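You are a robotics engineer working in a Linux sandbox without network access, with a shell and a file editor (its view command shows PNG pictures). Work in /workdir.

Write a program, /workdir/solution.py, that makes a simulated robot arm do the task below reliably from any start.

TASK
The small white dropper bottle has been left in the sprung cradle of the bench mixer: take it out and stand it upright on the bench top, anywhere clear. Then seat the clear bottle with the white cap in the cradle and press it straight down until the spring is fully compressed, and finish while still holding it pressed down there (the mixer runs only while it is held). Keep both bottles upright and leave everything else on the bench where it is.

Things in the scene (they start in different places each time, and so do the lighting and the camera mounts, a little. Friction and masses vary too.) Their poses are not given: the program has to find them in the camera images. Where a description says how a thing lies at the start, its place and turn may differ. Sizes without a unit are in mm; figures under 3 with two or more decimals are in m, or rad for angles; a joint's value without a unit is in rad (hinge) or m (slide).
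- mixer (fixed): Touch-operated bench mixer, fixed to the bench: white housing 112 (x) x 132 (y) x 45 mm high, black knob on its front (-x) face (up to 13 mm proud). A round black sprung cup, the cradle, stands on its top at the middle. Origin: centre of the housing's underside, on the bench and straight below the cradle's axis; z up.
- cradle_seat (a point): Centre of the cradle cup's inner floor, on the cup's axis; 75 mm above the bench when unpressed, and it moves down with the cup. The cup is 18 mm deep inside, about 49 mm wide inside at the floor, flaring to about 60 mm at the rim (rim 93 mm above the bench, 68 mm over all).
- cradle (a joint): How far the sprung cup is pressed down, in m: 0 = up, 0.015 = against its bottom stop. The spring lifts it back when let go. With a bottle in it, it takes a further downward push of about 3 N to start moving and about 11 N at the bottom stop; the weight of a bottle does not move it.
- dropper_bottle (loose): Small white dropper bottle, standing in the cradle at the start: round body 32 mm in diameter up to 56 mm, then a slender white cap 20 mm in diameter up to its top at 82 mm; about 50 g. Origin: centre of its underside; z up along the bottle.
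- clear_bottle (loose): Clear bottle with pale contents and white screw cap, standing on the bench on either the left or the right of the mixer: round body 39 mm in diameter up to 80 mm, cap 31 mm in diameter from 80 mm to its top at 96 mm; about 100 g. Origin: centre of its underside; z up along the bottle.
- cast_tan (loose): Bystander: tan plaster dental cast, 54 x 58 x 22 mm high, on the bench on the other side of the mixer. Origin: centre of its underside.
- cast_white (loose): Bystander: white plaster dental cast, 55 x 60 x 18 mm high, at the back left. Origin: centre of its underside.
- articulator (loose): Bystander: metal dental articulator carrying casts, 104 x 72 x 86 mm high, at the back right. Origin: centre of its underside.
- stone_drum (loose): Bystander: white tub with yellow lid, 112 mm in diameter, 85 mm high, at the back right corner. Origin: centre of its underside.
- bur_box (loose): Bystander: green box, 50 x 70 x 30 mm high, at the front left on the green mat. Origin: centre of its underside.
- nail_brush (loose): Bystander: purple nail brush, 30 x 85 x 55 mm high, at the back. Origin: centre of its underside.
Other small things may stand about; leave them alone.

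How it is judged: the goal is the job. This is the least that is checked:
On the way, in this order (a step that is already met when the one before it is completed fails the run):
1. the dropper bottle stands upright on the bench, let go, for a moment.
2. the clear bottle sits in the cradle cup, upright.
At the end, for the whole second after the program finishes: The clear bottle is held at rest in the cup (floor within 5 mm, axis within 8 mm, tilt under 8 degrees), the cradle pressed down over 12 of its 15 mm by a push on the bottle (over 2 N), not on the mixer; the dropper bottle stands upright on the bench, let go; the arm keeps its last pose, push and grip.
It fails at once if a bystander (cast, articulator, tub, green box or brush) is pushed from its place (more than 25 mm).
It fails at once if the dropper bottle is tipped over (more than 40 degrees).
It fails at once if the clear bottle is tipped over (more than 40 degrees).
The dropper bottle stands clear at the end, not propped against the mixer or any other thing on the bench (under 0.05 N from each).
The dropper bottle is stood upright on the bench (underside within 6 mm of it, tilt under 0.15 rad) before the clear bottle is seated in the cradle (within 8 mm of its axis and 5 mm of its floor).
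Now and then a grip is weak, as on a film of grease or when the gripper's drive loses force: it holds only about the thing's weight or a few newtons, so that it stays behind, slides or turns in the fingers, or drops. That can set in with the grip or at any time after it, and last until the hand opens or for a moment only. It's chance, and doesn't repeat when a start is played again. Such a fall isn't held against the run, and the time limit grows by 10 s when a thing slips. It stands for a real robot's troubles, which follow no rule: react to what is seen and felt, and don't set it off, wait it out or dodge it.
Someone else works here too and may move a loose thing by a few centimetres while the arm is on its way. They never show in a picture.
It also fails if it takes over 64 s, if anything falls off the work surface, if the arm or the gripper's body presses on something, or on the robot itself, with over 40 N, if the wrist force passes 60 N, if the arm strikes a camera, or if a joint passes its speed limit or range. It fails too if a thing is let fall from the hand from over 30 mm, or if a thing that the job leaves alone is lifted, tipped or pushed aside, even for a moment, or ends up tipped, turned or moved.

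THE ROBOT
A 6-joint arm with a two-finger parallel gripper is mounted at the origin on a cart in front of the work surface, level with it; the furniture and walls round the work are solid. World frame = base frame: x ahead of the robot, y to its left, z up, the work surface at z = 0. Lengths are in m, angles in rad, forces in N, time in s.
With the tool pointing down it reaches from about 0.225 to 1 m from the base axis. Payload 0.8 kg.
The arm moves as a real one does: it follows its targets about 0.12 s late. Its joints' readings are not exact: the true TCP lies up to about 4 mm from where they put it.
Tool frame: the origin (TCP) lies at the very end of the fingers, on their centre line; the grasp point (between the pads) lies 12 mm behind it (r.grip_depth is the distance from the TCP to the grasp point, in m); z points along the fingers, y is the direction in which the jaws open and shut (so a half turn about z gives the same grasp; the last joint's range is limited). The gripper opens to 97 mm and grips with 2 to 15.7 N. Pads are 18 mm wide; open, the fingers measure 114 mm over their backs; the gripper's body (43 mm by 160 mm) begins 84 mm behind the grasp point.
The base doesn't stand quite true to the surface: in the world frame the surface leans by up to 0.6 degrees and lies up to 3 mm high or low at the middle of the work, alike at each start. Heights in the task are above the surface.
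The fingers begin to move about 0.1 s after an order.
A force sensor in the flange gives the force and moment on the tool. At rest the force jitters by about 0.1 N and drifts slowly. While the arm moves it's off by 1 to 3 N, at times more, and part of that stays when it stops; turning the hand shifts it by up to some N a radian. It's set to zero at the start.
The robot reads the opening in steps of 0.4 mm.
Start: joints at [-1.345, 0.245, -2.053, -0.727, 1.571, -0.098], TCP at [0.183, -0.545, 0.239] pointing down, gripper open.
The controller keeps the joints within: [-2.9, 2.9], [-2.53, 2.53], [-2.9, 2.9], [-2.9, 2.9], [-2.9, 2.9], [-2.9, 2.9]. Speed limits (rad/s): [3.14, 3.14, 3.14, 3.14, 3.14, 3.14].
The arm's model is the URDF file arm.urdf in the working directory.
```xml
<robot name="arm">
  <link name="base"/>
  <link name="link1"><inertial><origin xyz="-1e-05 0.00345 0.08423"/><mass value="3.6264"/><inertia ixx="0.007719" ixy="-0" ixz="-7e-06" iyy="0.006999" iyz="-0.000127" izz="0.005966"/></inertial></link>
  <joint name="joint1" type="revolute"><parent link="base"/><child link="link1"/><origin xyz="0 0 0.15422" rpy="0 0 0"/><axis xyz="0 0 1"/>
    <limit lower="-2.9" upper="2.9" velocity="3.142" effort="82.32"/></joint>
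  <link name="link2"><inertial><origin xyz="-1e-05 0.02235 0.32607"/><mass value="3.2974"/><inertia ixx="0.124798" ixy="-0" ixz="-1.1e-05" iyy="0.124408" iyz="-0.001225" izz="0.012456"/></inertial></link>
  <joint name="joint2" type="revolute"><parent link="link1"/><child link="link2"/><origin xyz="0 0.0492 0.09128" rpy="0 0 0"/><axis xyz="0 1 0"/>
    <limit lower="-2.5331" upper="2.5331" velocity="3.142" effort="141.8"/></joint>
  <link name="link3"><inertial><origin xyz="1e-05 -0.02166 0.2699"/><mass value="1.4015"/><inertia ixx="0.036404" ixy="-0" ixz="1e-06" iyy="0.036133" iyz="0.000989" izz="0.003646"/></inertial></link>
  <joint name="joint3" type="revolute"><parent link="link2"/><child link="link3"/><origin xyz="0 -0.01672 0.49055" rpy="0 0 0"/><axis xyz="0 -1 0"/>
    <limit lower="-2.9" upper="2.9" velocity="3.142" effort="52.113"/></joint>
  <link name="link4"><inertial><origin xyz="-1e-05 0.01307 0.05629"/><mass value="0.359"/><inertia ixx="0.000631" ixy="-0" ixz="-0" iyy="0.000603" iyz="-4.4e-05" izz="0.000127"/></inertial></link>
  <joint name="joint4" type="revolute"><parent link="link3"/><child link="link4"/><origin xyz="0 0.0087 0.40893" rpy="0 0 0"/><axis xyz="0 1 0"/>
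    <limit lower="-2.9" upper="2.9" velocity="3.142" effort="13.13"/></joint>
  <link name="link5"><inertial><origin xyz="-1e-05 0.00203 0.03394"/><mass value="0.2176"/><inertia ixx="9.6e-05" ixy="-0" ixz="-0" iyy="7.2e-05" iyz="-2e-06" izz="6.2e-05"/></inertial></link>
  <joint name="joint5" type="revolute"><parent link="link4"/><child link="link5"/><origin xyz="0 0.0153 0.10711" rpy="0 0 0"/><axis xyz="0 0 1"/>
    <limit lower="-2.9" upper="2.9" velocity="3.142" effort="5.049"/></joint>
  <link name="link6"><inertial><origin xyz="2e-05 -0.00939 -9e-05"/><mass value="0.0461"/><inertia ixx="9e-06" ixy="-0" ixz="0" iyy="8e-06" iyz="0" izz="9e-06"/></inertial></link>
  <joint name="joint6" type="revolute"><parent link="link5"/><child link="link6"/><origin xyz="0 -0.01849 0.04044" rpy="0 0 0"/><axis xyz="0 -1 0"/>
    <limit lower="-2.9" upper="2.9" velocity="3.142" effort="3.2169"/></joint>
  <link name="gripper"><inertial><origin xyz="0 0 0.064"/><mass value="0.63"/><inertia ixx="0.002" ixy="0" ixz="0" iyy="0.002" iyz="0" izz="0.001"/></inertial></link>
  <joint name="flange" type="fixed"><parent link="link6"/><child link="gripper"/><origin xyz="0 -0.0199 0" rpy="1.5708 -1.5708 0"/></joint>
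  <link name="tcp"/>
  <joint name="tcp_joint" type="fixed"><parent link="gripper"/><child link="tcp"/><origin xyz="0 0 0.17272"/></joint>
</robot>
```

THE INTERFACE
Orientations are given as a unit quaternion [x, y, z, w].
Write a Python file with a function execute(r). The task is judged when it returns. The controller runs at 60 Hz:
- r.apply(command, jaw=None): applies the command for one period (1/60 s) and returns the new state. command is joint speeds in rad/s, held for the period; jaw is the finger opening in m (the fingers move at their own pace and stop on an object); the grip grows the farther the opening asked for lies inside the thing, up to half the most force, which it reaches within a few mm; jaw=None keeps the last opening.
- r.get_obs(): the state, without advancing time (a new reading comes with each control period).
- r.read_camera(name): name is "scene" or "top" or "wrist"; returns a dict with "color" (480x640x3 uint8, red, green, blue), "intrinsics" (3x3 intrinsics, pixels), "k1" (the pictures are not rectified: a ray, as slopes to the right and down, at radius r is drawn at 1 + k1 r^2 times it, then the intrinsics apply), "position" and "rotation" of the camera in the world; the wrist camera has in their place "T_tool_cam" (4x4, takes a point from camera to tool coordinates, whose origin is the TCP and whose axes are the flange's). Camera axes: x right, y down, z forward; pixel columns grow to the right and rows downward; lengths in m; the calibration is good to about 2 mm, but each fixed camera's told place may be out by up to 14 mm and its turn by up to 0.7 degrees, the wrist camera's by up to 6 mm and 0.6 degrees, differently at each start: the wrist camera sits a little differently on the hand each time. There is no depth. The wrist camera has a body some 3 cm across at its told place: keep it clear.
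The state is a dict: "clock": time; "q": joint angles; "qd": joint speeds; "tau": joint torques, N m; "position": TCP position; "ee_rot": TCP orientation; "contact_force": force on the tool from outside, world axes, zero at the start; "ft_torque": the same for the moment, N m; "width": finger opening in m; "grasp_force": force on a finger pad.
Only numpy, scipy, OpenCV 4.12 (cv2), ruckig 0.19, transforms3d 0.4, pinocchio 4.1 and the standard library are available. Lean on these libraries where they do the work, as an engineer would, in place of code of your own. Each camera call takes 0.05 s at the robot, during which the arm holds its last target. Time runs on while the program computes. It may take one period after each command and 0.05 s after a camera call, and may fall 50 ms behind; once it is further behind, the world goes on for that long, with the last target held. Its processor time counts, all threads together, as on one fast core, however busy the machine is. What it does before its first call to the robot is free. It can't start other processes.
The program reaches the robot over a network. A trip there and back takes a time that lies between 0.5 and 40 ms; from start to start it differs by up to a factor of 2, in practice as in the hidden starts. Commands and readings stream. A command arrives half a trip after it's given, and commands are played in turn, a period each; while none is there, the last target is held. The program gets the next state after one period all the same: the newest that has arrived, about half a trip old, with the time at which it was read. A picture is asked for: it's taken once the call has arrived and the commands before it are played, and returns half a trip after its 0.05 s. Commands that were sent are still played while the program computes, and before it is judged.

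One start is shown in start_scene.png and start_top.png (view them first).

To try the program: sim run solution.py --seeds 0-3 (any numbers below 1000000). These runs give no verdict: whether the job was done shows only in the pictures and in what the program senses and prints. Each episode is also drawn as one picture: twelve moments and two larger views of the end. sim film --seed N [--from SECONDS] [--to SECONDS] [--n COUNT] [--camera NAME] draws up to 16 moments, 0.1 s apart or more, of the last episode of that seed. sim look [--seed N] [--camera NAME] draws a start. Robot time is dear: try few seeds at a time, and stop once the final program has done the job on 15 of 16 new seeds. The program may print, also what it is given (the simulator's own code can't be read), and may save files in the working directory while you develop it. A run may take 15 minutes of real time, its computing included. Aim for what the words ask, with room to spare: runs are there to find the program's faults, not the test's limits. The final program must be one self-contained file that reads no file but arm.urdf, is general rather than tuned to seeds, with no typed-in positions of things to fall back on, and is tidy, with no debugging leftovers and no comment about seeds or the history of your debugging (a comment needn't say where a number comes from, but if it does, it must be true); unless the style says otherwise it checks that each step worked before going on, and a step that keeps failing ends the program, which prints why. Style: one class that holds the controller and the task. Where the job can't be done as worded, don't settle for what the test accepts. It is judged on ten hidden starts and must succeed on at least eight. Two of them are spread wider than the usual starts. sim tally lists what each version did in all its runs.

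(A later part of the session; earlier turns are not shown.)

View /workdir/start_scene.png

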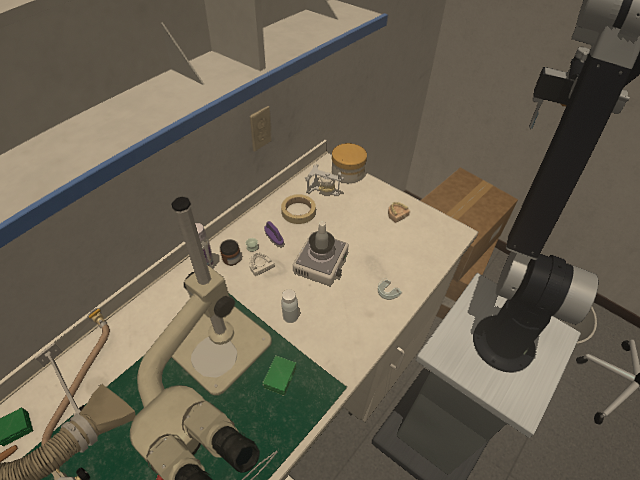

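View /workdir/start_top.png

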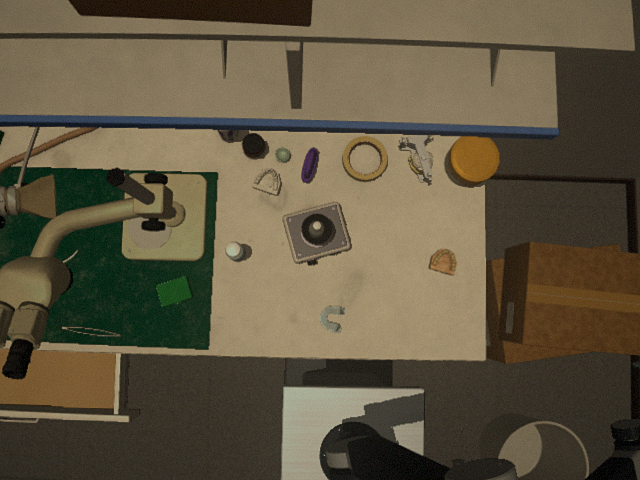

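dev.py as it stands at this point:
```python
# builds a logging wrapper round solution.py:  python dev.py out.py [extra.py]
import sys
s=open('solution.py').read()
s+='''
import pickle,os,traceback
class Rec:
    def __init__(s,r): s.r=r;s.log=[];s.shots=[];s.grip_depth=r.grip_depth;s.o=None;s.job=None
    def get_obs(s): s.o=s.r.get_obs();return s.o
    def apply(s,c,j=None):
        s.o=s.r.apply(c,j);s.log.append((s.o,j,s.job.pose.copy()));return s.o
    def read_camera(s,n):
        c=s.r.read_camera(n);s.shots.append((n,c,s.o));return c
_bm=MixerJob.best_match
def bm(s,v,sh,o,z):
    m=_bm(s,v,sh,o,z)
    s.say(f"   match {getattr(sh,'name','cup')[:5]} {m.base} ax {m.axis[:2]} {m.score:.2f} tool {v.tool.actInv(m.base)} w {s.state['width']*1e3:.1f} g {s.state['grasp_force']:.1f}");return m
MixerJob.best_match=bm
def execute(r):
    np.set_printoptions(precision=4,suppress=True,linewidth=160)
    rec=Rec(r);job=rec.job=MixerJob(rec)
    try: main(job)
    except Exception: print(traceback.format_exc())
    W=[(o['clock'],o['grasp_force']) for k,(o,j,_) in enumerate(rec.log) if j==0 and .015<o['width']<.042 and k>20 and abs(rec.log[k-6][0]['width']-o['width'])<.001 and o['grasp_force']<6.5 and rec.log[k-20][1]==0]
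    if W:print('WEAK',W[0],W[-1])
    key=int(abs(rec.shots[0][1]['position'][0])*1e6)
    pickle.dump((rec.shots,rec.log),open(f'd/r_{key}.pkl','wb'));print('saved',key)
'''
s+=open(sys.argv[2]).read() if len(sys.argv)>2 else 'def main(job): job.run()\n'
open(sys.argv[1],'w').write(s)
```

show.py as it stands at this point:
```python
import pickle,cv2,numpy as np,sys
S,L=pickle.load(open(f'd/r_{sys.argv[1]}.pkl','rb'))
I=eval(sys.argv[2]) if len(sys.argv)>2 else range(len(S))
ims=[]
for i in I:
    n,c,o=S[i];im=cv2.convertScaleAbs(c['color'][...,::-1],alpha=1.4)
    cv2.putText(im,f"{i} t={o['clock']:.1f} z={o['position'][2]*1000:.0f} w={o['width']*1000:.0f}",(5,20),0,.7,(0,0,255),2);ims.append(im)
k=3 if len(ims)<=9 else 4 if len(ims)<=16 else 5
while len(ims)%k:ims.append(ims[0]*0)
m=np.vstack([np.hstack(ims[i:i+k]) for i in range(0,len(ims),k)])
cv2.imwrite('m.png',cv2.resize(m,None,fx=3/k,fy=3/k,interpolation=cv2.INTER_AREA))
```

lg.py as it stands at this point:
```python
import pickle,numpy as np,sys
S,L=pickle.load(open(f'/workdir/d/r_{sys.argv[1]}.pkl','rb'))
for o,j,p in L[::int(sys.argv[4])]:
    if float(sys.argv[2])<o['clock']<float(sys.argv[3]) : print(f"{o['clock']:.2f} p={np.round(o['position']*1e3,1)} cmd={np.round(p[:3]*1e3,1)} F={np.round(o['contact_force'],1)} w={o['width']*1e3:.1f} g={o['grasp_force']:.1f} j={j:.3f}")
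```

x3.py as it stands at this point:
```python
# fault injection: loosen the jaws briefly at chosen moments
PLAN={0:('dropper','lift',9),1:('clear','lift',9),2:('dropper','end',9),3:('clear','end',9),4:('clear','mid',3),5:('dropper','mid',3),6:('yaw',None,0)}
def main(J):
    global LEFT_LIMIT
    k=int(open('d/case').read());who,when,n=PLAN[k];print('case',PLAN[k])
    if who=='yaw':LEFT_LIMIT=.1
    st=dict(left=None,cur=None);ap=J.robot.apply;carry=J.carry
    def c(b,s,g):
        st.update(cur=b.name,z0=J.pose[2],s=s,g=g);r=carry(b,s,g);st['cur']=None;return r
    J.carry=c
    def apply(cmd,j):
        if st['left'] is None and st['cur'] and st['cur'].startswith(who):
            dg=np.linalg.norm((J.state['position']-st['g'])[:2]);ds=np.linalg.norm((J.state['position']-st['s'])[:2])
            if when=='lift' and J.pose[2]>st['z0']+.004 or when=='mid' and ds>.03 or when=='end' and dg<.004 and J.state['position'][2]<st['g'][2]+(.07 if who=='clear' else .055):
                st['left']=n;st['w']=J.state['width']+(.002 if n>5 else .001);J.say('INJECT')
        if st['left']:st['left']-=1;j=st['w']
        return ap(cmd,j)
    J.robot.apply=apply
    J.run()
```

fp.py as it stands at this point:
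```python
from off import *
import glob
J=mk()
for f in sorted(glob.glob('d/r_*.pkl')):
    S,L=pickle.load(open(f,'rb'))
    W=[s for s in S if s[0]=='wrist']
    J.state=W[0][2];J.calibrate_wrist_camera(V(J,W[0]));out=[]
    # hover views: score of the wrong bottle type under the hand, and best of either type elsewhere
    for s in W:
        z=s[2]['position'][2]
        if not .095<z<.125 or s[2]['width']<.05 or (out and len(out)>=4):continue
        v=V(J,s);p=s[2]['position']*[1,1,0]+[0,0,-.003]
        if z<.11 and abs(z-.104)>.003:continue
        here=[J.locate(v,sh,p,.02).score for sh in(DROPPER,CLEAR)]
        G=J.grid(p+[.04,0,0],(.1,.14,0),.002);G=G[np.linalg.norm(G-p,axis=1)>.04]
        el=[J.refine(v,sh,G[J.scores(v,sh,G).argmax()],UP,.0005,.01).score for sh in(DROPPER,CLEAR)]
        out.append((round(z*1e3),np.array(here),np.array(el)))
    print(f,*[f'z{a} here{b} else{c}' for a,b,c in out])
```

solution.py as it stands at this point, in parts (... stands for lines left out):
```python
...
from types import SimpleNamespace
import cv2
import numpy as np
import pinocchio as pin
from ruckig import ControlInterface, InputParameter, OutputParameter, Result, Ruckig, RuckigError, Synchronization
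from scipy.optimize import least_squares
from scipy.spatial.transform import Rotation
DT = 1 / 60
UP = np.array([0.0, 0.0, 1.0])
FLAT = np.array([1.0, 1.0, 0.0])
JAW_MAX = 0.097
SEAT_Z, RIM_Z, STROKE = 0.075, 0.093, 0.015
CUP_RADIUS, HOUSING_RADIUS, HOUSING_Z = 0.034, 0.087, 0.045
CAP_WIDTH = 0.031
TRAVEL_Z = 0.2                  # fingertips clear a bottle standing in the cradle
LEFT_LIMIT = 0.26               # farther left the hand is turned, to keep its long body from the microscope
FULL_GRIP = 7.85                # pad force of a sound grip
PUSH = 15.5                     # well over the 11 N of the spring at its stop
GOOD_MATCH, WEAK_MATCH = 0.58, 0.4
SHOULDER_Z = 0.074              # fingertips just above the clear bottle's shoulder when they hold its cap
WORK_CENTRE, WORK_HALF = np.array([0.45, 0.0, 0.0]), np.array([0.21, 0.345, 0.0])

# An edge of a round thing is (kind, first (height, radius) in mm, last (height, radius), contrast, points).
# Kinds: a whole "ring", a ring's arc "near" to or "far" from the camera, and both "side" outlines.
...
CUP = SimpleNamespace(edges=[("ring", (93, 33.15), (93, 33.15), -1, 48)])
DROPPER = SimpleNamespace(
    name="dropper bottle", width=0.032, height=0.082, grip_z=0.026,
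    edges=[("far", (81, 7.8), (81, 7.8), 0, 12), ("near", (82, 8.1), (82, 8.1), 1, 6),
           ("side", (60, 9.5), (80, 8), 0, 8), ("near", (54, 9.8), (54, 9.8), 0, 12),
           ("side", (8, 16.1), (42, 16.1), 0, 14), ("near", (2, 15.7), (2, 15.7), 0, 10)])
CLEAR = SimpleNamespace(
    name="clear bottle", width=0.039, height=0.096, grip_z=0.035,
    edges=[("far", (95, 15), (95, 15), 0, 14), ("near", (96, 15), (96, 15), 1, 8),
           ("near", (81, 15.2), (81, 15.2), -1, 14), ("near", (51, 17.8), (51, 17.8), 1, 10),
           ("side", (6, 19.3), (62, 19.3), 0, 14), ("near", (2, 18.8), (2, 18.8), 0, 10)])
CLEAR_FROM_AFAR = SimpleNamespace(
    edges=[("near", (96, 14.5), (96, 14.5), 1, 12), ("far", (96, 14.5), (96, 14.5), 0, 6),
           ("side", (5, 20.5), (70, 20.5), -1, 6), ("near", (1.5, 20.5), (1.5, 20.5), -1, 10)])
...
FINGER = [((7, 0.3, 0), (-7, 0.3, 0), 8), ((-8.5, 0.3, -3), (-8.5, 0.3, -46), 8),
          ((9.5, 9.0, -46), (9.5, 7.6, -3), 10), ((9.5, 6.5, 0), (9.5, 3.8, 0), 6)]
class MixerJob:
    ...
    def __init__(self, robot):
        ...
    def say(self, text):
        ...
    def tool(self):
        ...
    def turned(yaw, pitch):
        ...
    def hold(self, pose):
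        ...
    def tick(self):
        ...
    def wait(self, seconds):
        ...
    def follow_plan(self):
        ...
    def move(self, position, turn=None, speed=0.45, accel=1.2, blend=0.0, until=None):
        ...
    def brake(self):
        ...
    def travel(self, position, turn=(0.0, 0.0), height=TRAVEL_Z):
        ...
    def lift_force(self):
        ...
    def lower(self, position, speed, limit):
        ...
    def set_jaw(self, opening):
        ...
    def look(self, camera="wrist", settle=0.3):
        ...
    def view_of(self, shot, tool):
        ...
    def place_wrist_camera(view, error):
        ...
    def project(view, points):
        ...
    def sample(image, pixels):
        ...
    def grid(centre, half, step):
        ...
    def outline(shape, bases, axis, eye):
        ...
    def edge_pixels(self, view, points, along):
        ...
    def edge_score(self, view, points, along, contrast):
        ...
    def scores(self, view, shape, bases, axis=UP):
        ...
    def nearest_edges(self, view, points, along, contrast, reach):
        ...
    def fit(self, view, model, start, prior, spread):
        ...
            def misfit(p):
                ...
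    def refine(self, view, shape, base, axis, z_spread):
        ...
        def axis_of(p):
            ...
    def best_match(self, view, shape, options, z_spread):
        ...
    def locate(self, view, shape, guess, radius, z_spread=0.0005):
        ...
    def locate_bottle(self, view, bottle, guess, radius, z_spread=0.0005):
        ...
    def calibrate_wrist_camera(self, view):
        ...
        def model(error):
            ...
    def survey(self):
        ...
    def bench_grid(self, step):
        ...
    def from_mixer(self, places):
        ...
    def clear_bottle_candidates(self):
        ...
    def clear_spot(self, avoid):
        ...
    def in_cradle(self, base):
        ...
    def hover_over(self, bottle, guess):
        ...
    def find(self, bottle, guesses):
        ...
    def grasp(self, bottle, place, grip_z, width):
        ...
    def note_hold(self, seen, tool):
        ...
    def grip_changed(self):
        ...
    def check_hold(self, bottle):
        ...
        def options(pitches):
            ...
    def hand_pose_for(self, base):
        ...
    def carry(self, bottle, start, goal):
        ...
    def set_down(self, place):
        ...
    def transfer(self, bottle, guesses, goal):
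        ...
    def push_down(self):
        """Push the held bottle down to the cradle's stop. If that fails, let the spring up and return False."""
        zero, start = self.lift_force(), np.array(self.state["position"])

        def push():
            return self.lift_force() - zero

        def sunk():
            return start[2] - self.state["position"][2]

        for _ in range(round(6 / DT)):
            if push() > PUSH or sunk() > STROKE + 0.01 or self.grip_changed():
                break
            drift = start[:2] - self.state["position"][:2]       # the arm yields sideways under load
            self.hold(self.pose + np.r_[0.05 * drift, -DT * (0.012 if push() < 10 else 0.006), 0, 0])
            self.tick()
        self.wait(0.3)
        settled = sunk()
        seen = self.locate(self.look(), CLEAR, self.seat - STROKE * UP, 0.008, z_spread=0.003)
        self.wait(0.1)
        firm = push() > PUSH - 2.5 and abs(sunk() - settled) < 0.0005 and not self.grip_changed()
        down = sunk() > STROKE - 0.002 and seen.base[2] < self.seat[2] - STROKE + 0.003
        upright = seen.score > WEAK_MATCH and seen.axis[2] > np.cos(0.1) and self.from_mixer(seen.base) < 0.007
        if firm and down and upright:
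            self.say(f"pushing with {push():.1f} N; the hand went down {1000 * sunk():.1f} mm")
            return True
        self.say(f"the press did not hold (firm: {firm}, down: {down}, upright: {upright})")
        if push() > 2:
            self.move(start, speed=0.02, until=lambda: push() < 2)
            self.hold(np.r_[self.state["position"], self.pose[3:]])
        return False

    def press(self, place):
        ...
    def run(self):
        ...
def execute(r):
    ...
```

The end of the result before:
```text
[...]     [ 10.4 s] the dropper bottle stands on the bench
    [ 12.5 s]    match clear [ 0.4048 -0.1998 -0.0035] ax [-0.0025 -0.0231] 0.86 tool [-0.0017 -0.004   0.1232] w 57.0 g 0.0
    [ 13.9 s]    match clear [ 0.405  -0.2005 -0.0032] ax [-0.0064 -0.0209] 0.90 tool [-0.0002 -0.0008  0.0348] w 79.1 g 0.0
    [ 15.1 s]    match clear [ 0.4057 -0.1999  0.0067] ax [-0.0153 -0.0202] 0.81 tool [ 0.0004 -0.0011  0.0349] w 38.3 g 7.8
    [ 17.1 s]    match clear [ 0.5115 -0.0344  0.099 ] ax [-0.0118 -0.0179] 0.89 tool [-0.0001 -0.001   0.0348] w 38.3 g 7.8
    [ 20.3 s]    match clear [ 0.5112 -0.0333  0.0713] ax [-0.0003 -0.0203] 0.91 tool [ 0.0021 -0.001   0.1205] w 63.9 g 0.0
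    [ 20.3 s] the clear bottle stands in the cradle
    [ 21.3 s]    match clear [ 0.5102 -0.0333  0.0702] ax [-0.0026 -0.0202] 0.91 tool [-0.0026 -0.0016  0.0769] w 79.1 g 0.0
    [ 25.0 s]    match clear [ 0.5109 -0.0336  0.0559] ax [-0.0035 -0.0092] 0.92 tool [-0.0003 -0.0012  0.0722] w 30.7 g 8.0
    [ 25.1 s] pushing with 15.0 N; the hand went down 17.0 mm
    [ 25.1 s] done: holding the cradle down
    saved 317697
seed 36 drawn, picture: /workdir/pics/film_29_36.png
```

```bash
cd /workdir; python - <<'E'
s=open('solution.py').read()
s=s.replace("PUSH = 15.5 ","PUSH = 17.0 ").replace("push() > PUSH - 2.5","push() > 0.8 * PUSH")
open('solution.py','w').write(s)
s=open('x3.py').read()
s=s.replace("6:('yaw',None,0)","6:('yaw',None,0),7:('dropper','rise',20),8:('dropper','far',20)").replace("if when=='lift'","if when=='rise' and J.state['position'][2]>st['z0']+.022 or when=='far' and ds>.1 or when=='lift'").replace("(.002 if n>5","(.004 if n>10 else .002 if n>5")
open('x3.py','w').write(s)
E
sed -i 's/,UP,.0005,.01)/,UP,.0005)/' fp.py; python fp.py | cut -c1-110; python dev.py t.py x3.py; for c in "6 5" "7 41" "8 42"; do set -- $c; echo $1 > d/case; sim run t.py --seeds $2 | grep -v -E "1 run"; done
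```

```text
d/r_314044.pkl z103 here[0.81 0.28] else[0.48 0.54] z120 here[0.4  0.94] else[0.3  0.24] z117 here[0.38 0.9 ] 
d/r_317697.pkl z103 here[0.88 0.3 ] else[0.33 0.2 ] z120 here[0.46 0.87] else[0.47 0.23]
d/r_318766.pkl z103 here[0.8  0.23] else[0.35 0.21] z120 here[0.47 0.89] else[0.33 0.35]
d/r_320699.pkl z105 here[0.85 0.31] else[0.34 0.27] z121 here[0.47 0.95] else[0.32 0.31] z117 here[0.45 0.91] 
d/r_320790.pkl z104 here[0.76 0.23] else[0.33 0.24] z121 here[0.36 0.88] else[0.37 0.29]
d/r_321089.pkl z104 here[0.86 0.31] else[0.36 0.27] z121 here[0.44 0.96] else[0.43 0.18]
d/r_322397.pkl z101 here[0.85 0.26] else[0.31 0.2 ] z119 here[0.28 0.93] else[0.3  0.22]
d/r_322808.pkl z102 here[0.82 0.28] else[0.43 0.47] z120 here[0.49 0.99] else[0.28 0.18]
d/r_325081.pkl z103 here[0.84 0.32] else[0.5  0.53] z121 here[0.51 0.91] else[0.34 0.35] z118 here[0.41 0.97] 
d/r_326690.pkl z102 here[0.88 0.24] else[0.5  0.55] z120 here[0.48 0.9 ] else[0.28 0.18]
d/r_328163.pkl z103 here[0.79 0.27] else[0.42 0.32] z120 here[0.35 0.93] else[0.29 0.27] z117 here[0.38 0.91] 
d/r_330125.pkl z104 here[0.84 0.31] else[0.46 0.4 ] z120 here[0.38 0.98] else[0.32 0.22]
d/r_335013.pkl z118 here[0.49 0.96] else[0.33 0.23] z116 here[0.44 0.94] else[0.32 0.17]
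d/r_335665.pkl z103 here[0.81 0.29] else[0.32 0.81] z120 here[0.39 0.89] else[0.3  0.22]
d/r_338246.pkl z103 here[0.9  0.28] else[0.37 0.25] z120 here[0.44 0.9 ] else[0.33 0.2 ]
d/r_340456.pkl z103 here[0.85 0.23] else[0.5  0.47] z120 here[0.47 0.92] else[0.3  0.29]
d/r_340595.pkl z104 here[0.89 0.29] else[0.38 0.31] z121 here[0.18 0.18] else[0.4  0.39] z118 here[0.48 0.96] 
d/r_340737.pkl z105 here[0.83 0.24] else[0.46 0.45] z119 here[0.46 0.9 ] else[0.26 0.16]
d/r_340786.pkl z104 here[0.84 0.26] else[0.3  0.18] z122 here[0.45 0.91] else[0.23 0.28] z119 here[0.43 0.84] 
d/r_341438.pkl z115 here[0.43 0.86] else[0.35 0.19] z114 here[0.17 0.11] else[0.39 0.95] z115 here[0.29 0.36] 
d/r_345216.pkl z118 here[0.38 0.89] else[0.29 0.2 ]
d/r_345944.pkl z104 here[0.76 0.25] else[0.53 0.45] z121 here[0.36 0.24] else[0.39 0.31] z117 here[0.39 0.94] 
d/r_349280.pkl z101 here[0.74 0.18] else[0.29 0.26] z119 here[0.37 0.78] else[0.29 0.25] z115 here[0.43 0.83] 
d/r_351638.pkl z102 here[0.24 0.19] else[0.34 0.22] z118 here[0.78 0.28] else[0.37 0.2 ] z122 here[0.35 0.84] 
d/r_352688.pkl z104 here[0.69 0.14] else[0.46 0.72] z121 here[0.36 0.87] else[0.26 0.23] z117 here[0.4  0.88] 
seed 5: ran (33.75 s, 0.68 s of it while the program computed)
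  peaks (forces smoothed over 0.04 s; joint_speed as a share of its limit): {'wrist_N': 19.19, 'joint_speed': 0.64}
  printed:
    case ('yaw', None, 0)
    [  2.2 s]    match cup [ 0.4855 -0.0598 -0.0032] ax [ 0. -0.] 0.99 tool [ 0.0259 -0.0022  0.2044] w 96.4 g 0.0
    [  3.3 s]    match dropp [ 0.4856 -0.0605  0.0717] ax [ 0.0057 -0.0055] 0.95 tool [-0.0002  0.0007  0.1071] w 96.4 g 0.0
    [  4.6 s]    match dropp [ 0.4855 -0.0606  0.0726] ax [ 0.0129 -0.0048] 0.89 tool [-0.0019  0.0004  0.0262] w 71.8 g 0.0
    [  5.8 s]    match dropp [ 0.4824 -0.0604  0.0805] ax [0.0224 0.0062] 0.86 tool [-0.0012  0.0002  0.0259] w 31.8 g 7.9
    [  7.8 s]    match dropp [ 0.4131 -0.1995  0.0133] ax [0.0131 0.0104] 0.92 tool [-0.0013  0.0001  0.0261] w 31.8 g 7.8
    [ 10.4 s]    match dropp [ 0.4118 -0.1986 -0.0031] ax [ 0.0016 -0.0109] 0.82 tool [0.0013 0.001  0.1063] w 57.0 g 0.0
    [ 10.4 s] the dropper bottle stands on the bench
    [ 13.4 s]    match clear [ 0.4596  0.2615 -0.0072] ax [ 0.0342 -0.0056] 0.93 tool [-0.      0.0082  0.1277] w 57.0 g 0.0
    [ 14.9 s]    match clear [ 0.4605  0.261  -0.0065] ax [ 0.0336 -0.0015] 0.93 tool [0.0004 0.0011 0.0384] w 79.1 g 0.0
    [ 16.1 s]    match clear [0.4603 0.2607 0.0033] ax [0.0267 0.0038] 0.91 tool [0.0008 0.0013 0.0387] w 38.6 g 7.8
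    [ 18.5 s]    match clear [ 0.4858 -0.0594  0.0992] ax [ 0.0269 -0.003 ] 0.90 tool [0.0003 0.0014 0.0383] w 38.6 g 7.8
    [ 23.2 s]    match clear [ 0.4859 -0.059   0.0718] ax [ 0.0315 -0.0049] 0.92 tool [ 0.0003 -0.0004  0.1211] w 63.9 g 0.0
    [ 23.2 s] the clear bottle stands in the cradle
    [ 24.3 s]    match clear [ 0.4852 -0.059   0.0702] ax [ 0.0322 -0.0047] 0.94 tool [-0.0037 -0.0016  0.0772] w 79.1 g 0.0
    [ 26.1 s]    match clear [ 0.4855 -0.0593  0.0707] ax [0.0345 0.001 ] 0.97 tool [-0.002  -0.0001  0.0681] w 35.7 g 2.1
    [ 26.2 s] the press did not hold (firm: False, down: False, upright: True)
    [ 27.6 s]    match clear [ 0.486  -0.0594  0.0719] ax [ 0.0286 -0.0086] 0.91 tool [0.0008 0.0002 0.12  ] w 65.0 g 0.0
    [ 28.7 s]    match clear [ 0.485  -0.0592  0.0702] ax [ 0.0345 -0.0052] 0.96 tool [-0.0039 -0.0013  0.0773] w 79.1 g 0.0
    [ 32.4 s]    match clear [ 0.4853 -0.0595  0.0557] ax [ 0.0367 -0.0077] 0.93 tool [-0.005  -0.0011  0.0724] w 30.7 g 8.7
    [ 32.5 s] pushing with 18.7 N; the hand went down 18.2 mm
    [ 32.5 s] done: holding the cradle down
    WEAK (24.9417, 5.849341973662376) (26.225, 2.0749623243614224)
    saved 322397
seed 5 drawn, picture: /workdir/pics/film_30_5.png
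seed 41: ran (35.53 s, 2.9 s of it while the program computed)
  peaks (forces smoothed over 0.04 s; joint_speed as a share of its limit): {'wrist_N': 4.6, 'joint_speed': 0.4}; upsets: ['clear_bottle was moved 15 mm at 1.0 s']
  printed:
    case ('dropper', 'rise', 20)
    [  2.3 s]    match cup [ 0.4633  0.0076 -0.0038] ax [0. 0.] 0.99 tool [0.0354 0.0026 0.2049] w 96.4 g 0.0
    [  3.4 s]    match dropp [0.4671 0.0104 0.0713] ax [0.0088 0.0095] 0.92 tool [ 0.0034 -0.0028  0.1071] w 96.4 g 0.0
    [  4.8 s]    match dropp [0.4673 0.0104 0.0717] ax [0.0121 0.0096] 0.78 tool [-0.0017  0.0003  0.0264] w 71.8 g 0.0
    [  6.0 s]    match dropp [0.4651 0.0107 0.0808] ax [0.0162 0.0101] 0.73 tool [-0.0005  0.0003  0.0255] w 31.8 g 7.8
    [  6.3 s] INJECT
    [  6.5 s] the dropper bottle is slipping
    [  6.9 s]    match dropp [0.4242 0.0632 0.1094] ax [0.014  0.0068] 0.44 tool [-0.0078  0.0011  0.035 ] w 10.1 g 0.0
    [  6.9 s]    match dropp [0.4217 0.0629 0.1203] ax [0.1099 0.0258] 0.43 tool [-0.0103  0.0014  0.0241] w 10.1 g 0.0
    [  7.0 s] the dropper bottle is slipping
    [  7.4 s] the dropper bottle has left the hand
    [  9.5 s]    match dropp [0.4625 0.0105 0.0712] ax [ 0.004  -0.0016] 0.25 tool [-0.0053  0.0005  0.1073] w 57.0 g 0.0
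    [  9.5 s]    match dropp [0.4611 0.0079 0.0765] ax [0.1225 0.2942] 0.60 tool [-0.0067  0.003   0.102 ] w 57.0 g 0.0
    [ 11.2 s]    match dropp [0.4616 0.0103 0.0711] ax [ 0.0019 -0.0122] 0.19 tool [-0.0061  0.0095  0.0273] w 71.8 g 0.0
    [ 11.2 s]    match dropp [0.4736 0.0113 0.0822] ax [0.2303 0.0631] 0.60 tool [0.006  0.0085 0.0162] w 71.8 g 0.0
    [ 12.6 s] the fingers closed to 0 mm, not on the dropper bottle
    [ 14.4 s]    match dropp [0.4786 0.0104 0.0712] ax [-0.003   0.0049] 0.35 tool [0.0113 0.009  0.1073] w 57.0 g 0.0
    [ 14.4 s]    match dropp [0.4698 0.0122 0.0746] ax [0.1757 0.0369] 0.55 tool [0.0025 0.0072 0.1039] w 57.0 g 0.0
    [ 15.6 s]    match dropp [0.471  0.0107 0.0713] ax [0.0287 0.0223] 0.61 tool [0.0438 0.0096 0.138 ] w 57.0 g 0.0
    [ 15.6 s]    match dropp [0.4722 0.0083 0.0722] ax [0.0132 0.0523] 0.60 tool [0.0449 0.012  0.1372] w 57.0 g 0.0
    [ 17.7 s]    match dropp [0.461  0.0121 0.073 ] ax [-0.0067 -0.0094] 0.30 tool [-0.0126 -0.0006  0.0251] w 71.8 g 0.0
    [ 17.7 s]    match dropp [0.459  0.0103 0.0758] ax [0.2384 0.2352] 0.51 tool [-0.0146  0.0012  0.0224] w 71.8 g 0.0
    [ 18.7 s] the fingers closed to 40 mm, not on the dropper bottle
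    [ 20.2 s]    match dropp [0.4629 0.0112 0.0712] ax [ 0.0314 -0.0091] 0.30 tool [-0.0096  0.001   0.1082] w 57.0 g 0.0
    [ 20.2 s]    match dropp [0.4613 0.0084 0.0759] ax [0.1132 0.2912] 0.55 tool [-0.0111  0.0038  0.1035] w 57.0 g 0.0
    [ 21.4 s]    match dropp [0.4708 0.0101 0.0712] ax [0.0458 0.001 ] 0.70 tool [0.0375 0.0014 0.1374] w 57.0 g 0.0
    [ 21.4 s]    match dropp [0.4639 0.01   0.0755] ax [-0.0634  0.2406] 0.62 tool [0.0307 0.0015 0.1331] w 57.0 g 0.0
    [ 23.6 s]    match dropp [0.4592 0.0113 0.0709] ax [ 0.0034 -0.0242] 0.31 tool [-0.0148 -0.0013  0.0272] w 71.8 g 0.0
    [ 23.6 s]    match dropp [0.4593 0.0102 0.0758] ax [0.2338 0.2282] 0.50 tool [-0.0147 -0.0003  0.0224] w 71.8 g 0.0
    [ 24.6 s] the fingers closed to 41 mm, not on the dropper bottle
    [ 26.1 s]    match dropp [0.4633 0.012  0.0712] ax [0.0301 0.0122] 0.35 tool [-0.0098 -0.0015  0.1086] w 57.0 g 0.0
    [ 26.1 s]    match dropp [0.4691 0.0068 0.0752] ax [0.1747 0.0053] 0.55 tool [-0.0039  0.0037  0.1045] w 57.0 g 0.0
    [ 27.3 s]    match dropp [0.4717 0.0069 0.0714] ax [-0.0122 -0.002 ] 0.53 tool [0.0381 0.0031 0.1372] w 57.0 g 0.0
    [ 27.3 s]    match dropp [ 0.4599 -0.0006  0.0751] ax [0.1855 0.1197] 0.65 tool [0.0263 0.0107 0.1335] w 57.0 g 0.0
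    [ 29.5 s]    match dropp [0.4555 0.004  0.072 ] ax [ 0.0002 -0.0083] 0.18 tool [-0.0133  0.0001  0.026 ] w 71.8 g 0.1
    [ 29.5 s]    match dropp [0.4734 0.0145 0.076 ] ax [ 0.2249 -0.0607] 0.58 tool [ 0.0045 -0.0104  0.0221] w 71.8 g 0.1
    [ 30.9 s] the fingers closed to 0 mm, not on the dropper bottle
    [ 32.8 s]    match dropp [0.4721 0.0047 0.0711] ax [0.055  0.0142] 0.36 tool [ 0.0035 -0.0001  0.1073] w 57.0 g 0.0
    [ 32.8 s]    match dropp [0.4672 0.0048 0.0762] ax [0.178  0.0063] 0.54 tool [-0.0014 -0.0002  0.1022] w 57.0 g 0.0
    [ 34.0 s]    match dropp [0.4712 0.006  0.0713] ax [-0.0114 -0.0289] 0.58 tool [ 0.0426 -0.0019  0.138 ] w 57.0 g 0.0
    [ 34.0 s]    match dropp [0.465  0.0092 0.0756] ax [-0.2011  0.1138] 0.63 tool [ 0.0364 -0.0051  0.1337] w 57.0 g 0.0
    [ 34.0 s] giving up: the dropper bottle is not to be seen standing anywhere; it may have fallen over
    WEAK (18.7083, 6.349011806833005) (24.5917, 6.360886161637609)
    saved 321351
seed 41 drawn, picture: /workdir/pics/film_31_41.png
seed 42: ran (15.07 s, 0.81 s of it while the program computed)
  peaks (forces smoothed over 0.04 s; joint_speed as a share of its limit): {'wrist_N': 3.52, 'joint_speed': 0.38}
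  printed:
    case ('dropper', 'far', 20)
    [  2.2 s]    match cup [ 0.5115 -0.0436 -0.0024] ax [0. 0.] 0.99 tool [ 0.0199 -0.0103  0.2036] w 96.4 g 0.0
    [  3.3 s]    match dropp [ 0.5093 -0.0417  0.0724] ax [0.0082 0.0079] 0.91 tool [-0.0026 -0.0018  0.107 ] w 96.4 g 0.0
    [  4.7 s]    match dropp [ 0.509  -0.0417  0.0727] ax [0.0121 0.0082] 0.86 tool [-0.0019  0.0001  0.0271] w 71.8 g 0.0
    [  5.9 s]    match dropp [ 0.506  -0.0411  0.0799] ax [0.0133 0.0078] 0.85 tool [-0.0013  0.0002  0.0271] w 31.4 g 7.8
    [  6.8 s] INJECT
    [  7.0 s] the dropper bottle is slipping
    [  7.3 s]    match dropp [ 0.3581 -0.0451  0.1116] ax [0.0053 0.0018] 0.22 tool [0.0008 0.     0.0305] w 21.7 g 0.0
    [  7.3 s]    match dropp [ 0.3604 -0.0455  0.1   ] ax [-0.1448  0.0146] 0.23 tool [0.0029 0.0004 0.0422] w 21.7 g 0.0
    [ 12.6 s]    match dropp [ 0.3162 -0.0938 -0.0024] ax [-0.0013  0.0009] 0.34 tool [-0.0376  0.0489  0.1061] w 57.0 g 0.0
    [ 13.7 s]    match dropp [ 0.3926  0.0106 -0.0024] ax [ 0.0039 -0.0049] 0.41 tool [ 0.0772 -0.0561  0.1376] w 57.0 g 0.0
    [ 13.7 s] giving up: the dropper bottle is not to be seen standing anywhere; it may have fallen over
    saved 319712
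seed 42 drawn, picture: /workdir/pics/film_32_42.png
```

```bash
cd /workdir; python show.py 321351 "range(4,13)"; cp m.png m0.png;  python show.py 319712 "range(4,9)" 2>/dev/null || python show.py 319712 "range(4,8)"; python lg.py 321351 6.2 7.6 3
```

View /workdir/m0.png

View /workdir/pics/film_32_42.png

```text
6.25 p=[466.6  10.9 117.1] cmd=[467.1  11.3 132.7] F=[-0.5 -1.4 -1. ] w=31.8 g=7.8 j=0.000
6.30 p=[466.9  10.9 123.7] cmd=[465.5  13.4 138.3] F=[-0.7 -1.5 -0.7] w=31.8 g=7.8 j=0.036
6.35 p=[467.   11.5 130.7] cmd=[462.2  18.  141.5] F=[-0.3 -2.1  0. ] w=31.8 g=7.8 j=0.036
6.40 p=[466.1  13.6 136.9] cmd=[457.1  25.1 142.6] F=[-0.3 -1.9 -0.2] w=32.1 g=0.2 j=0.036
6.45 p=[465.7  17.6 142.4] cmd=[450.2  34.7 142.7] F=[ 0.  -2.5  0.5] w=34.7 g=0.0 j=0.036
6.50 p=[463.5  24.1 145.9] cmd=[441.7  46.5 142.7] F=[ 1.9 -3.6  1.6] w=35.4 g=0.0 j=0.036
6.55 p=[457.1  33.2 146.6] cmd=[434.5  57.5 142.7] F=[ 1.  -3.2  1. ] w=35.7 g=0.0 j=0.036
6.60 p=[448.8  43.7 146.1] cmd=[430.5  63.3 142.7] F=[ 1.  -1.6 -1.3] w=35.7 g=0.0 j=0.036
6.65 p=[441.7  53.2 145.7] cmd=[429.6  64.2 142.7] F=[ 1.1 -0.6 -0.4] w=35.7 g=0.0 j=0.000
6.70 p=[436.9  59.4 145.6] cmd=[429.6  64.2 142.7] F=[ 0.  -1.4 -0.2] w=35.7 g=0.0 j=0.000
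6.75 p=[434.4  62.6 145.4] cmd=[429.6  64.2 142.7] F=[-0.3 -1.2 -0.3] w=33.9 g=0.0 j=0.000
6.80 p=[433.1  63.9 145.1] cmd=[429.6  64.2 142.7] F=[ 0.5 -2.1 -0.1] w=28.9 g=0.0 j=0.000
6.85 p=[432.5  64.3 144.8] cmd=[429.6  64.2 142.7] F=[ 0.7 -1.8  0.2] w=22.0 g=0.0 j=0.000
7.03 p=[431.3  64.3 144.1] cmd=[429.6  64.2 142.7] F=[ 0.5 -1.8  0.2] w=1.4 g=0.0 j=0.000
7.08 p=[431.1  64.3 144. ] cmd=[429.6  64.3 142.6] F=[ 0.5 -1.9  0.2] w=0.7 g=0.0 j=0.000
7.12 p=[431.   64.3 144. ] cmd=[429.6  64.3 142.6] F=[ 0.3 -1.6  0.2] w=0.4 g=0.0 j=0.000
7.17 p=[430.8  64.3 143.9] cmd=[429.6  64.3 142.6] F=[ 0.3 -1.4  0.1] w=0.4 g=0.0 j=0.000
7.22 p=[430.6  64.3 143.9] cmd=[429.6  64.3 142.6] F=[ 0.3 -1.6  0.3] w=0.4 g=0.0 j=0.000
7.28 p=[430.5  64.3 143.8] cmd=[429.6  64.3 142.6] F=[ 0.4 -1.3  0.3] w=0.4 g=0.0 j=0.000
7.33 p=[430.5  64.3 143.8] cmd=[429.6  64.3 142.6] F=[ 0.4 -1.4  0.3] w=0.4 g=0.0 j=0.000
7.42 p=[430.4  64.3 143.8] cmd=[429.6  64.3 142.6] F=[ 0.3 -1.4  0.4] w=0.4 g=0.0 j=0.057
7.47 p=[430.4  64.3 143.8] cmd=[429.6  64.3 142.6] F=[ 0.3 -1.4  0.3] w=0.4 g=0.0 j=0.057
7.53 p=[430.4  64.3 143.7] cmd=[429.6  64.3 142.6] F=[ 0.4 -1.4  0.3] w=2.2 g=0.0 j=0.057
7.58 p=[430.4  64.3 143.7] cmd=[429.6  64.3 142.6] F=[ 0.4 -1.6 -0. ] w=7.6 g=0.0 j=0.057
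```

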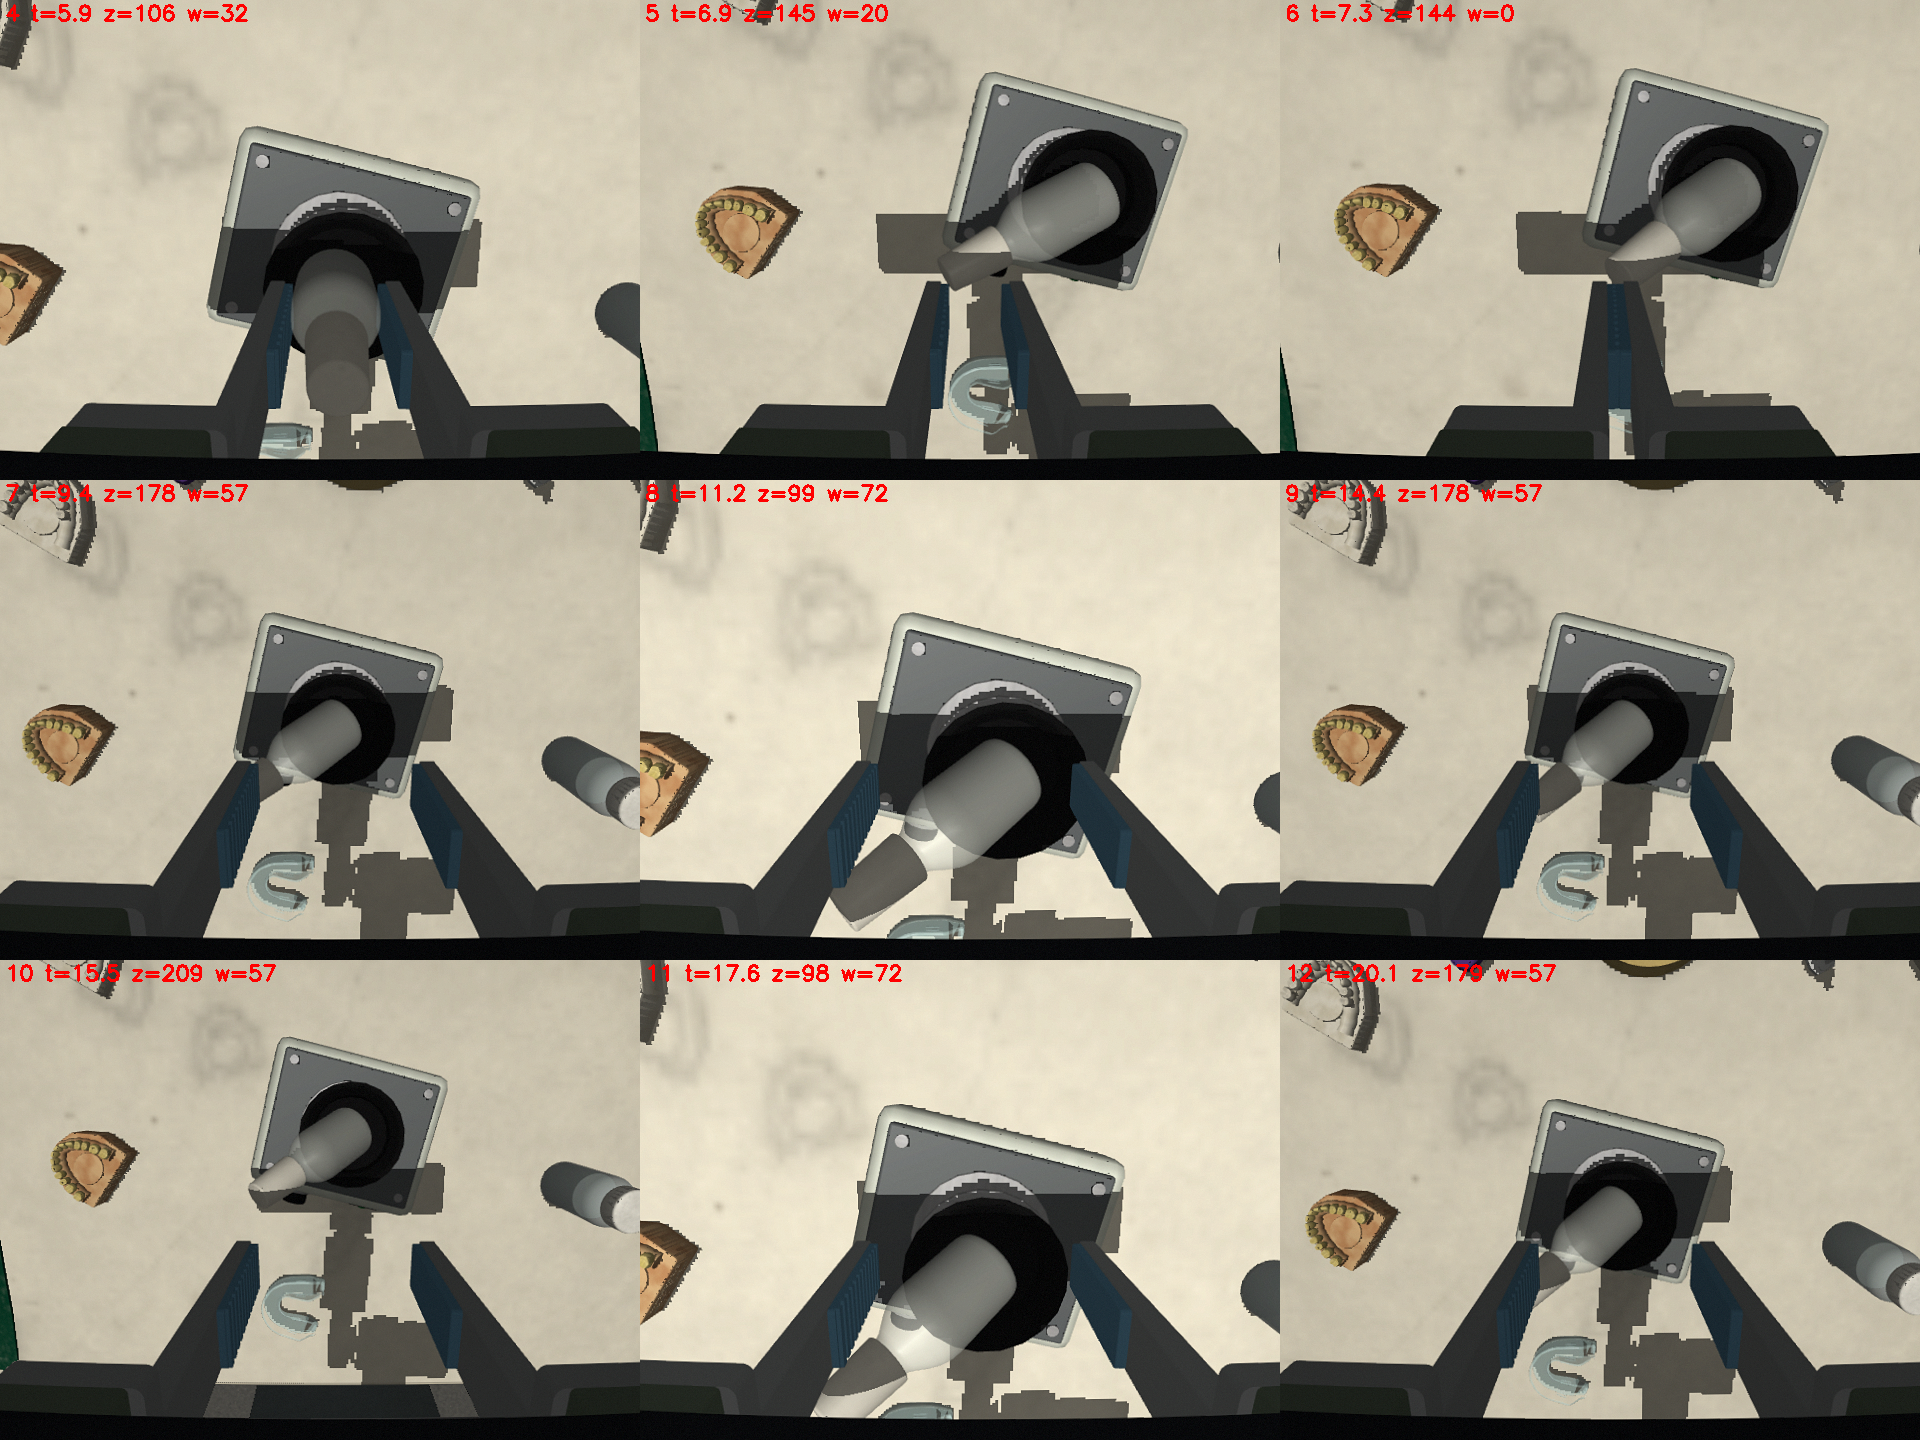

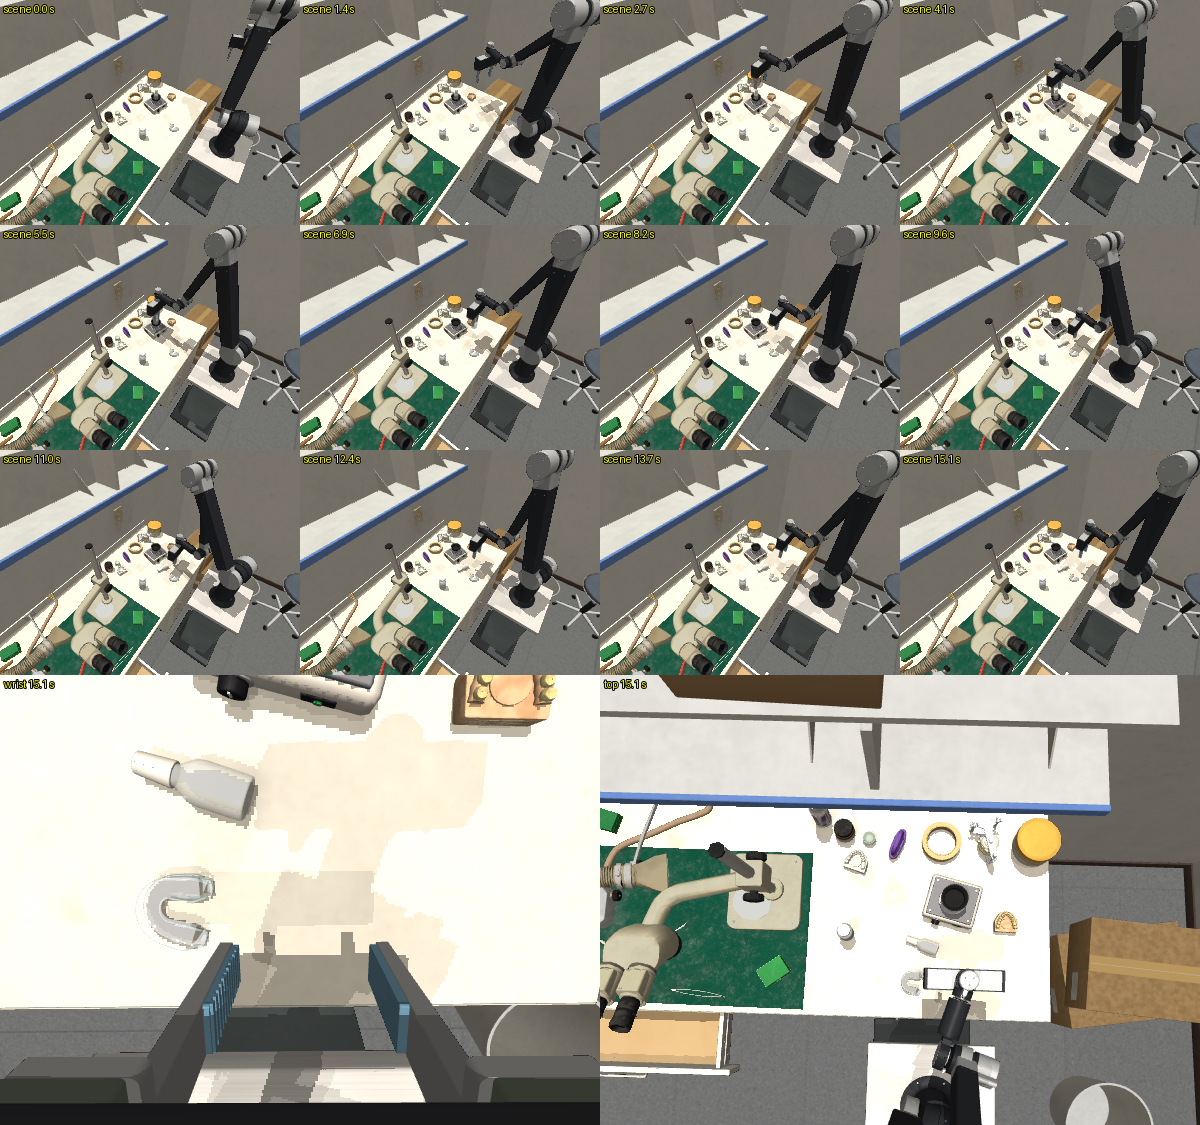

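```bash
cd /workdir; python - <<'E'
import pickle,glob,numpy as np,os
for f in sorted(glob.glob('d/r_*.pkl'),key=os.path.getmtime):
    S,L=pickle.load(open(f,'rb'));out=[];seg=[]
    for o,j,p in L+[(None,1,None)]:
        if j==0 and o['grasp_force']>.3 or (j==0 and seg):seg.append(o)
        elif seg:
            g=np.array([s['grasp_force'] for s in seg])[4:];w=np.array([s['width'] for s in seg])[4:]
            if len(g)>10:out.append(f"w{w[0]*1e3:.0f} {len(g)/60:.1f}s g[{g.min():.1f},{g.max():.1f}]")
            seg=[]
    print(f[4:10],' | '.join(out))
E
sim tally
```

```text
351638 w31 5.9s g[7.8,7.9] | w38 10.3s g[7.8,7.9] | w30 5.3s g[7.8,8.0]
341438 w31 3.4s g[7.8,13.4]
349280 w32 3.6s g[7.8,7.9]
335013 w31 3.6s g[7.8,7.9]
345216 w32 3.5s g[7.8,7.9]
326690 w32 3.7s g[7.8,7.9] | w38 4.6s g[7.8,7.8] | w31 2.6s g[7.8,7.9]
321089 w32 3.8s g[7.8,7.9] | w38 4.4s g[7.8,7.8] | w31 3.0s g[7.8,9.2]
325081 w32 3.6s g[7.8,7.9] | w38 4.3s g[7.8,7.8] | w31 2.6s g[7.8,7.9]
340737 w32 4.3s g[7.8,7.9] | w38 4.6s g[7.8,7.9] | w31 2.5s g[7.8,7.9]
335665 w32 3.7s g[7.8,7.9] | w38 4.2s g[7.8,7.9] | w31 2.6s g[7.8,7.9]
322808 w32 3.7s g[7.8,7.9] | w38 4.5s g[7.8,7.8] | w31 2.6s g[7.8,7.9]
345944 w32 3.7s g[7.8,7.9] | w39 4.5s g[7.8,7.8] | w31 3.1s g[7.8,8.7]
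318766 w32 3.8s g[7.8,7.9] | w38 4.1s g[7.8,7.9] | w31 2.7s g[7.8,7.9]
338246 w32 3.6s g[7.8,7.9] | w38 4.5s g[7.8,7.8] | w31 3.0s g[7.8,9.3]
330125 w32 3.7s g[7.8,7.9] | w38 4.5s g[7.8,7.8] | w31 3.0s g[7.8,9.1]
320790 w32 3.7s g[7.8,7.9] | w38 4.7s g[7.8,7.8] | w31 2.1s g[4.1,7.9] | w31 3.0s g[7.8,9.3]
314044 w31 3.7s g[7.7,7.9] | w38 4.5s g[7.8,7.9] | w31 3.0s g[7.8,11.7]
352688 w32 0.2s g[3.9,7.9] | w30 1.1s g[7.8,8.0] | w31 4.0s g[7.8,7.9] | w38 4.6s g[7.8,7.8] | w31 2.6s g[7.8,7.9]
328163 w32 4.0s g[7.8,7.9] | w38 2.3s g[7.8,7.8] | w37 0.6s g[7.8,8.0] | w31 2.7s g[7.8,7.9]
340595 w32 3.8s g[7.8,7.9] | w38 1.6s g[7.8,7.8] | w39 2.6s g[0.0,7.9] | w31 3.1s g[7.8,8.9]
320699 w32 3.8s g[7.8,7.9] | w38 0.2s g[7.8,7.8] | w38 0.9s g[7.8,7.9] | w38 4.3s g[7.8,7.8] | w31 2.7s g[7.8,7.9]
340456 w32 2.3s g[7.8,7.9] | w27 0.4s g[8.0,10.3] | w38 4.6s g[7.8,7.8] | w31 2.7s g[7.8,7.9]
340786 w32 1.2s g[7.8,7.9] | w32 2.4s g[0.1,7.9] | w38 4.6s g[7.8,7.8] | w31 2.6s g[7.8,7.9]
317697 w32 3.8s g[7.8,7.9] | w38 4.3s g[7.8,7.8] | w31 3.0s g[7.8,8.0]
322397 w32 3.7s g[7.8,7.9] | w39 4.8s g[7.8,7.9] | w31 1.4s g[1.9,7.9] | w31 3.2s g[7.8,8.7]
321351 w32 1.0s g[7.8,7.9] | w9 0.2s g[0.8,1.2] | w42 0.2s g[6.3,6.4] | w14 0.3s g[2.3,4.2]
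319712 w31 1.5s g[7.8,7.9]
version 1, probe0.py: 1 runs, on seeds 0; peak wrist force 0 N, highest fall 0 mm, largest shift of a thing to be left alone 0 mm
version 2, probe1.py: 2 runs, on seeds 0,4; peak wrist force 1 N, highest fall 0 mm, largest shift of a thing to be left alone 0 mm
version 3, t.py: 1 runs, on seeds 0; peak wrist force 19 N, highest fall 1 mm, largest shift of a thing to be left alone 0 mm
version 4, t.py: 1 runs, on seeds 1; peak wrist force 62 N, highest fall 1 mm, largest shift of a thing to be left alone 0 mm
version 5, t.py: 1 runs, on seeds 1; peak wrist force 33 N, highest fall 0 mm, largest shift of a thing to be left alone 0 mm
version 6, t.py: 4 runs, on seeds 2-5; peak wrist force 10 N, highest fall 0 mm, largest shift of a thing to be left alone 0 mm
version 7, t.py: 12 runs, on seeds 6-17; peak wrist force 21 N, highest fall 9 mm, largest shift of a thing to be left alone 0 mm
version 8, t.py: 3 runs, on seeds 20,23-24; peak wrist force 16 N, highest fall 14 mm, largest shift of a thing to be left alone 0 mm
version 9, t.py: 4 runs, on seeds 31-32,35-36; peak wrist force 16 N, highest fall 4 mm, largest shift of a thing to be left alone 0 mm
version 10, t.py: 3 runs, on seeds 5,41-42; peak wrist force 19 N, highest fall 88 mm, largest shift of a thing to be left alone 0 mm
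The program as it stands hasn't run.
```

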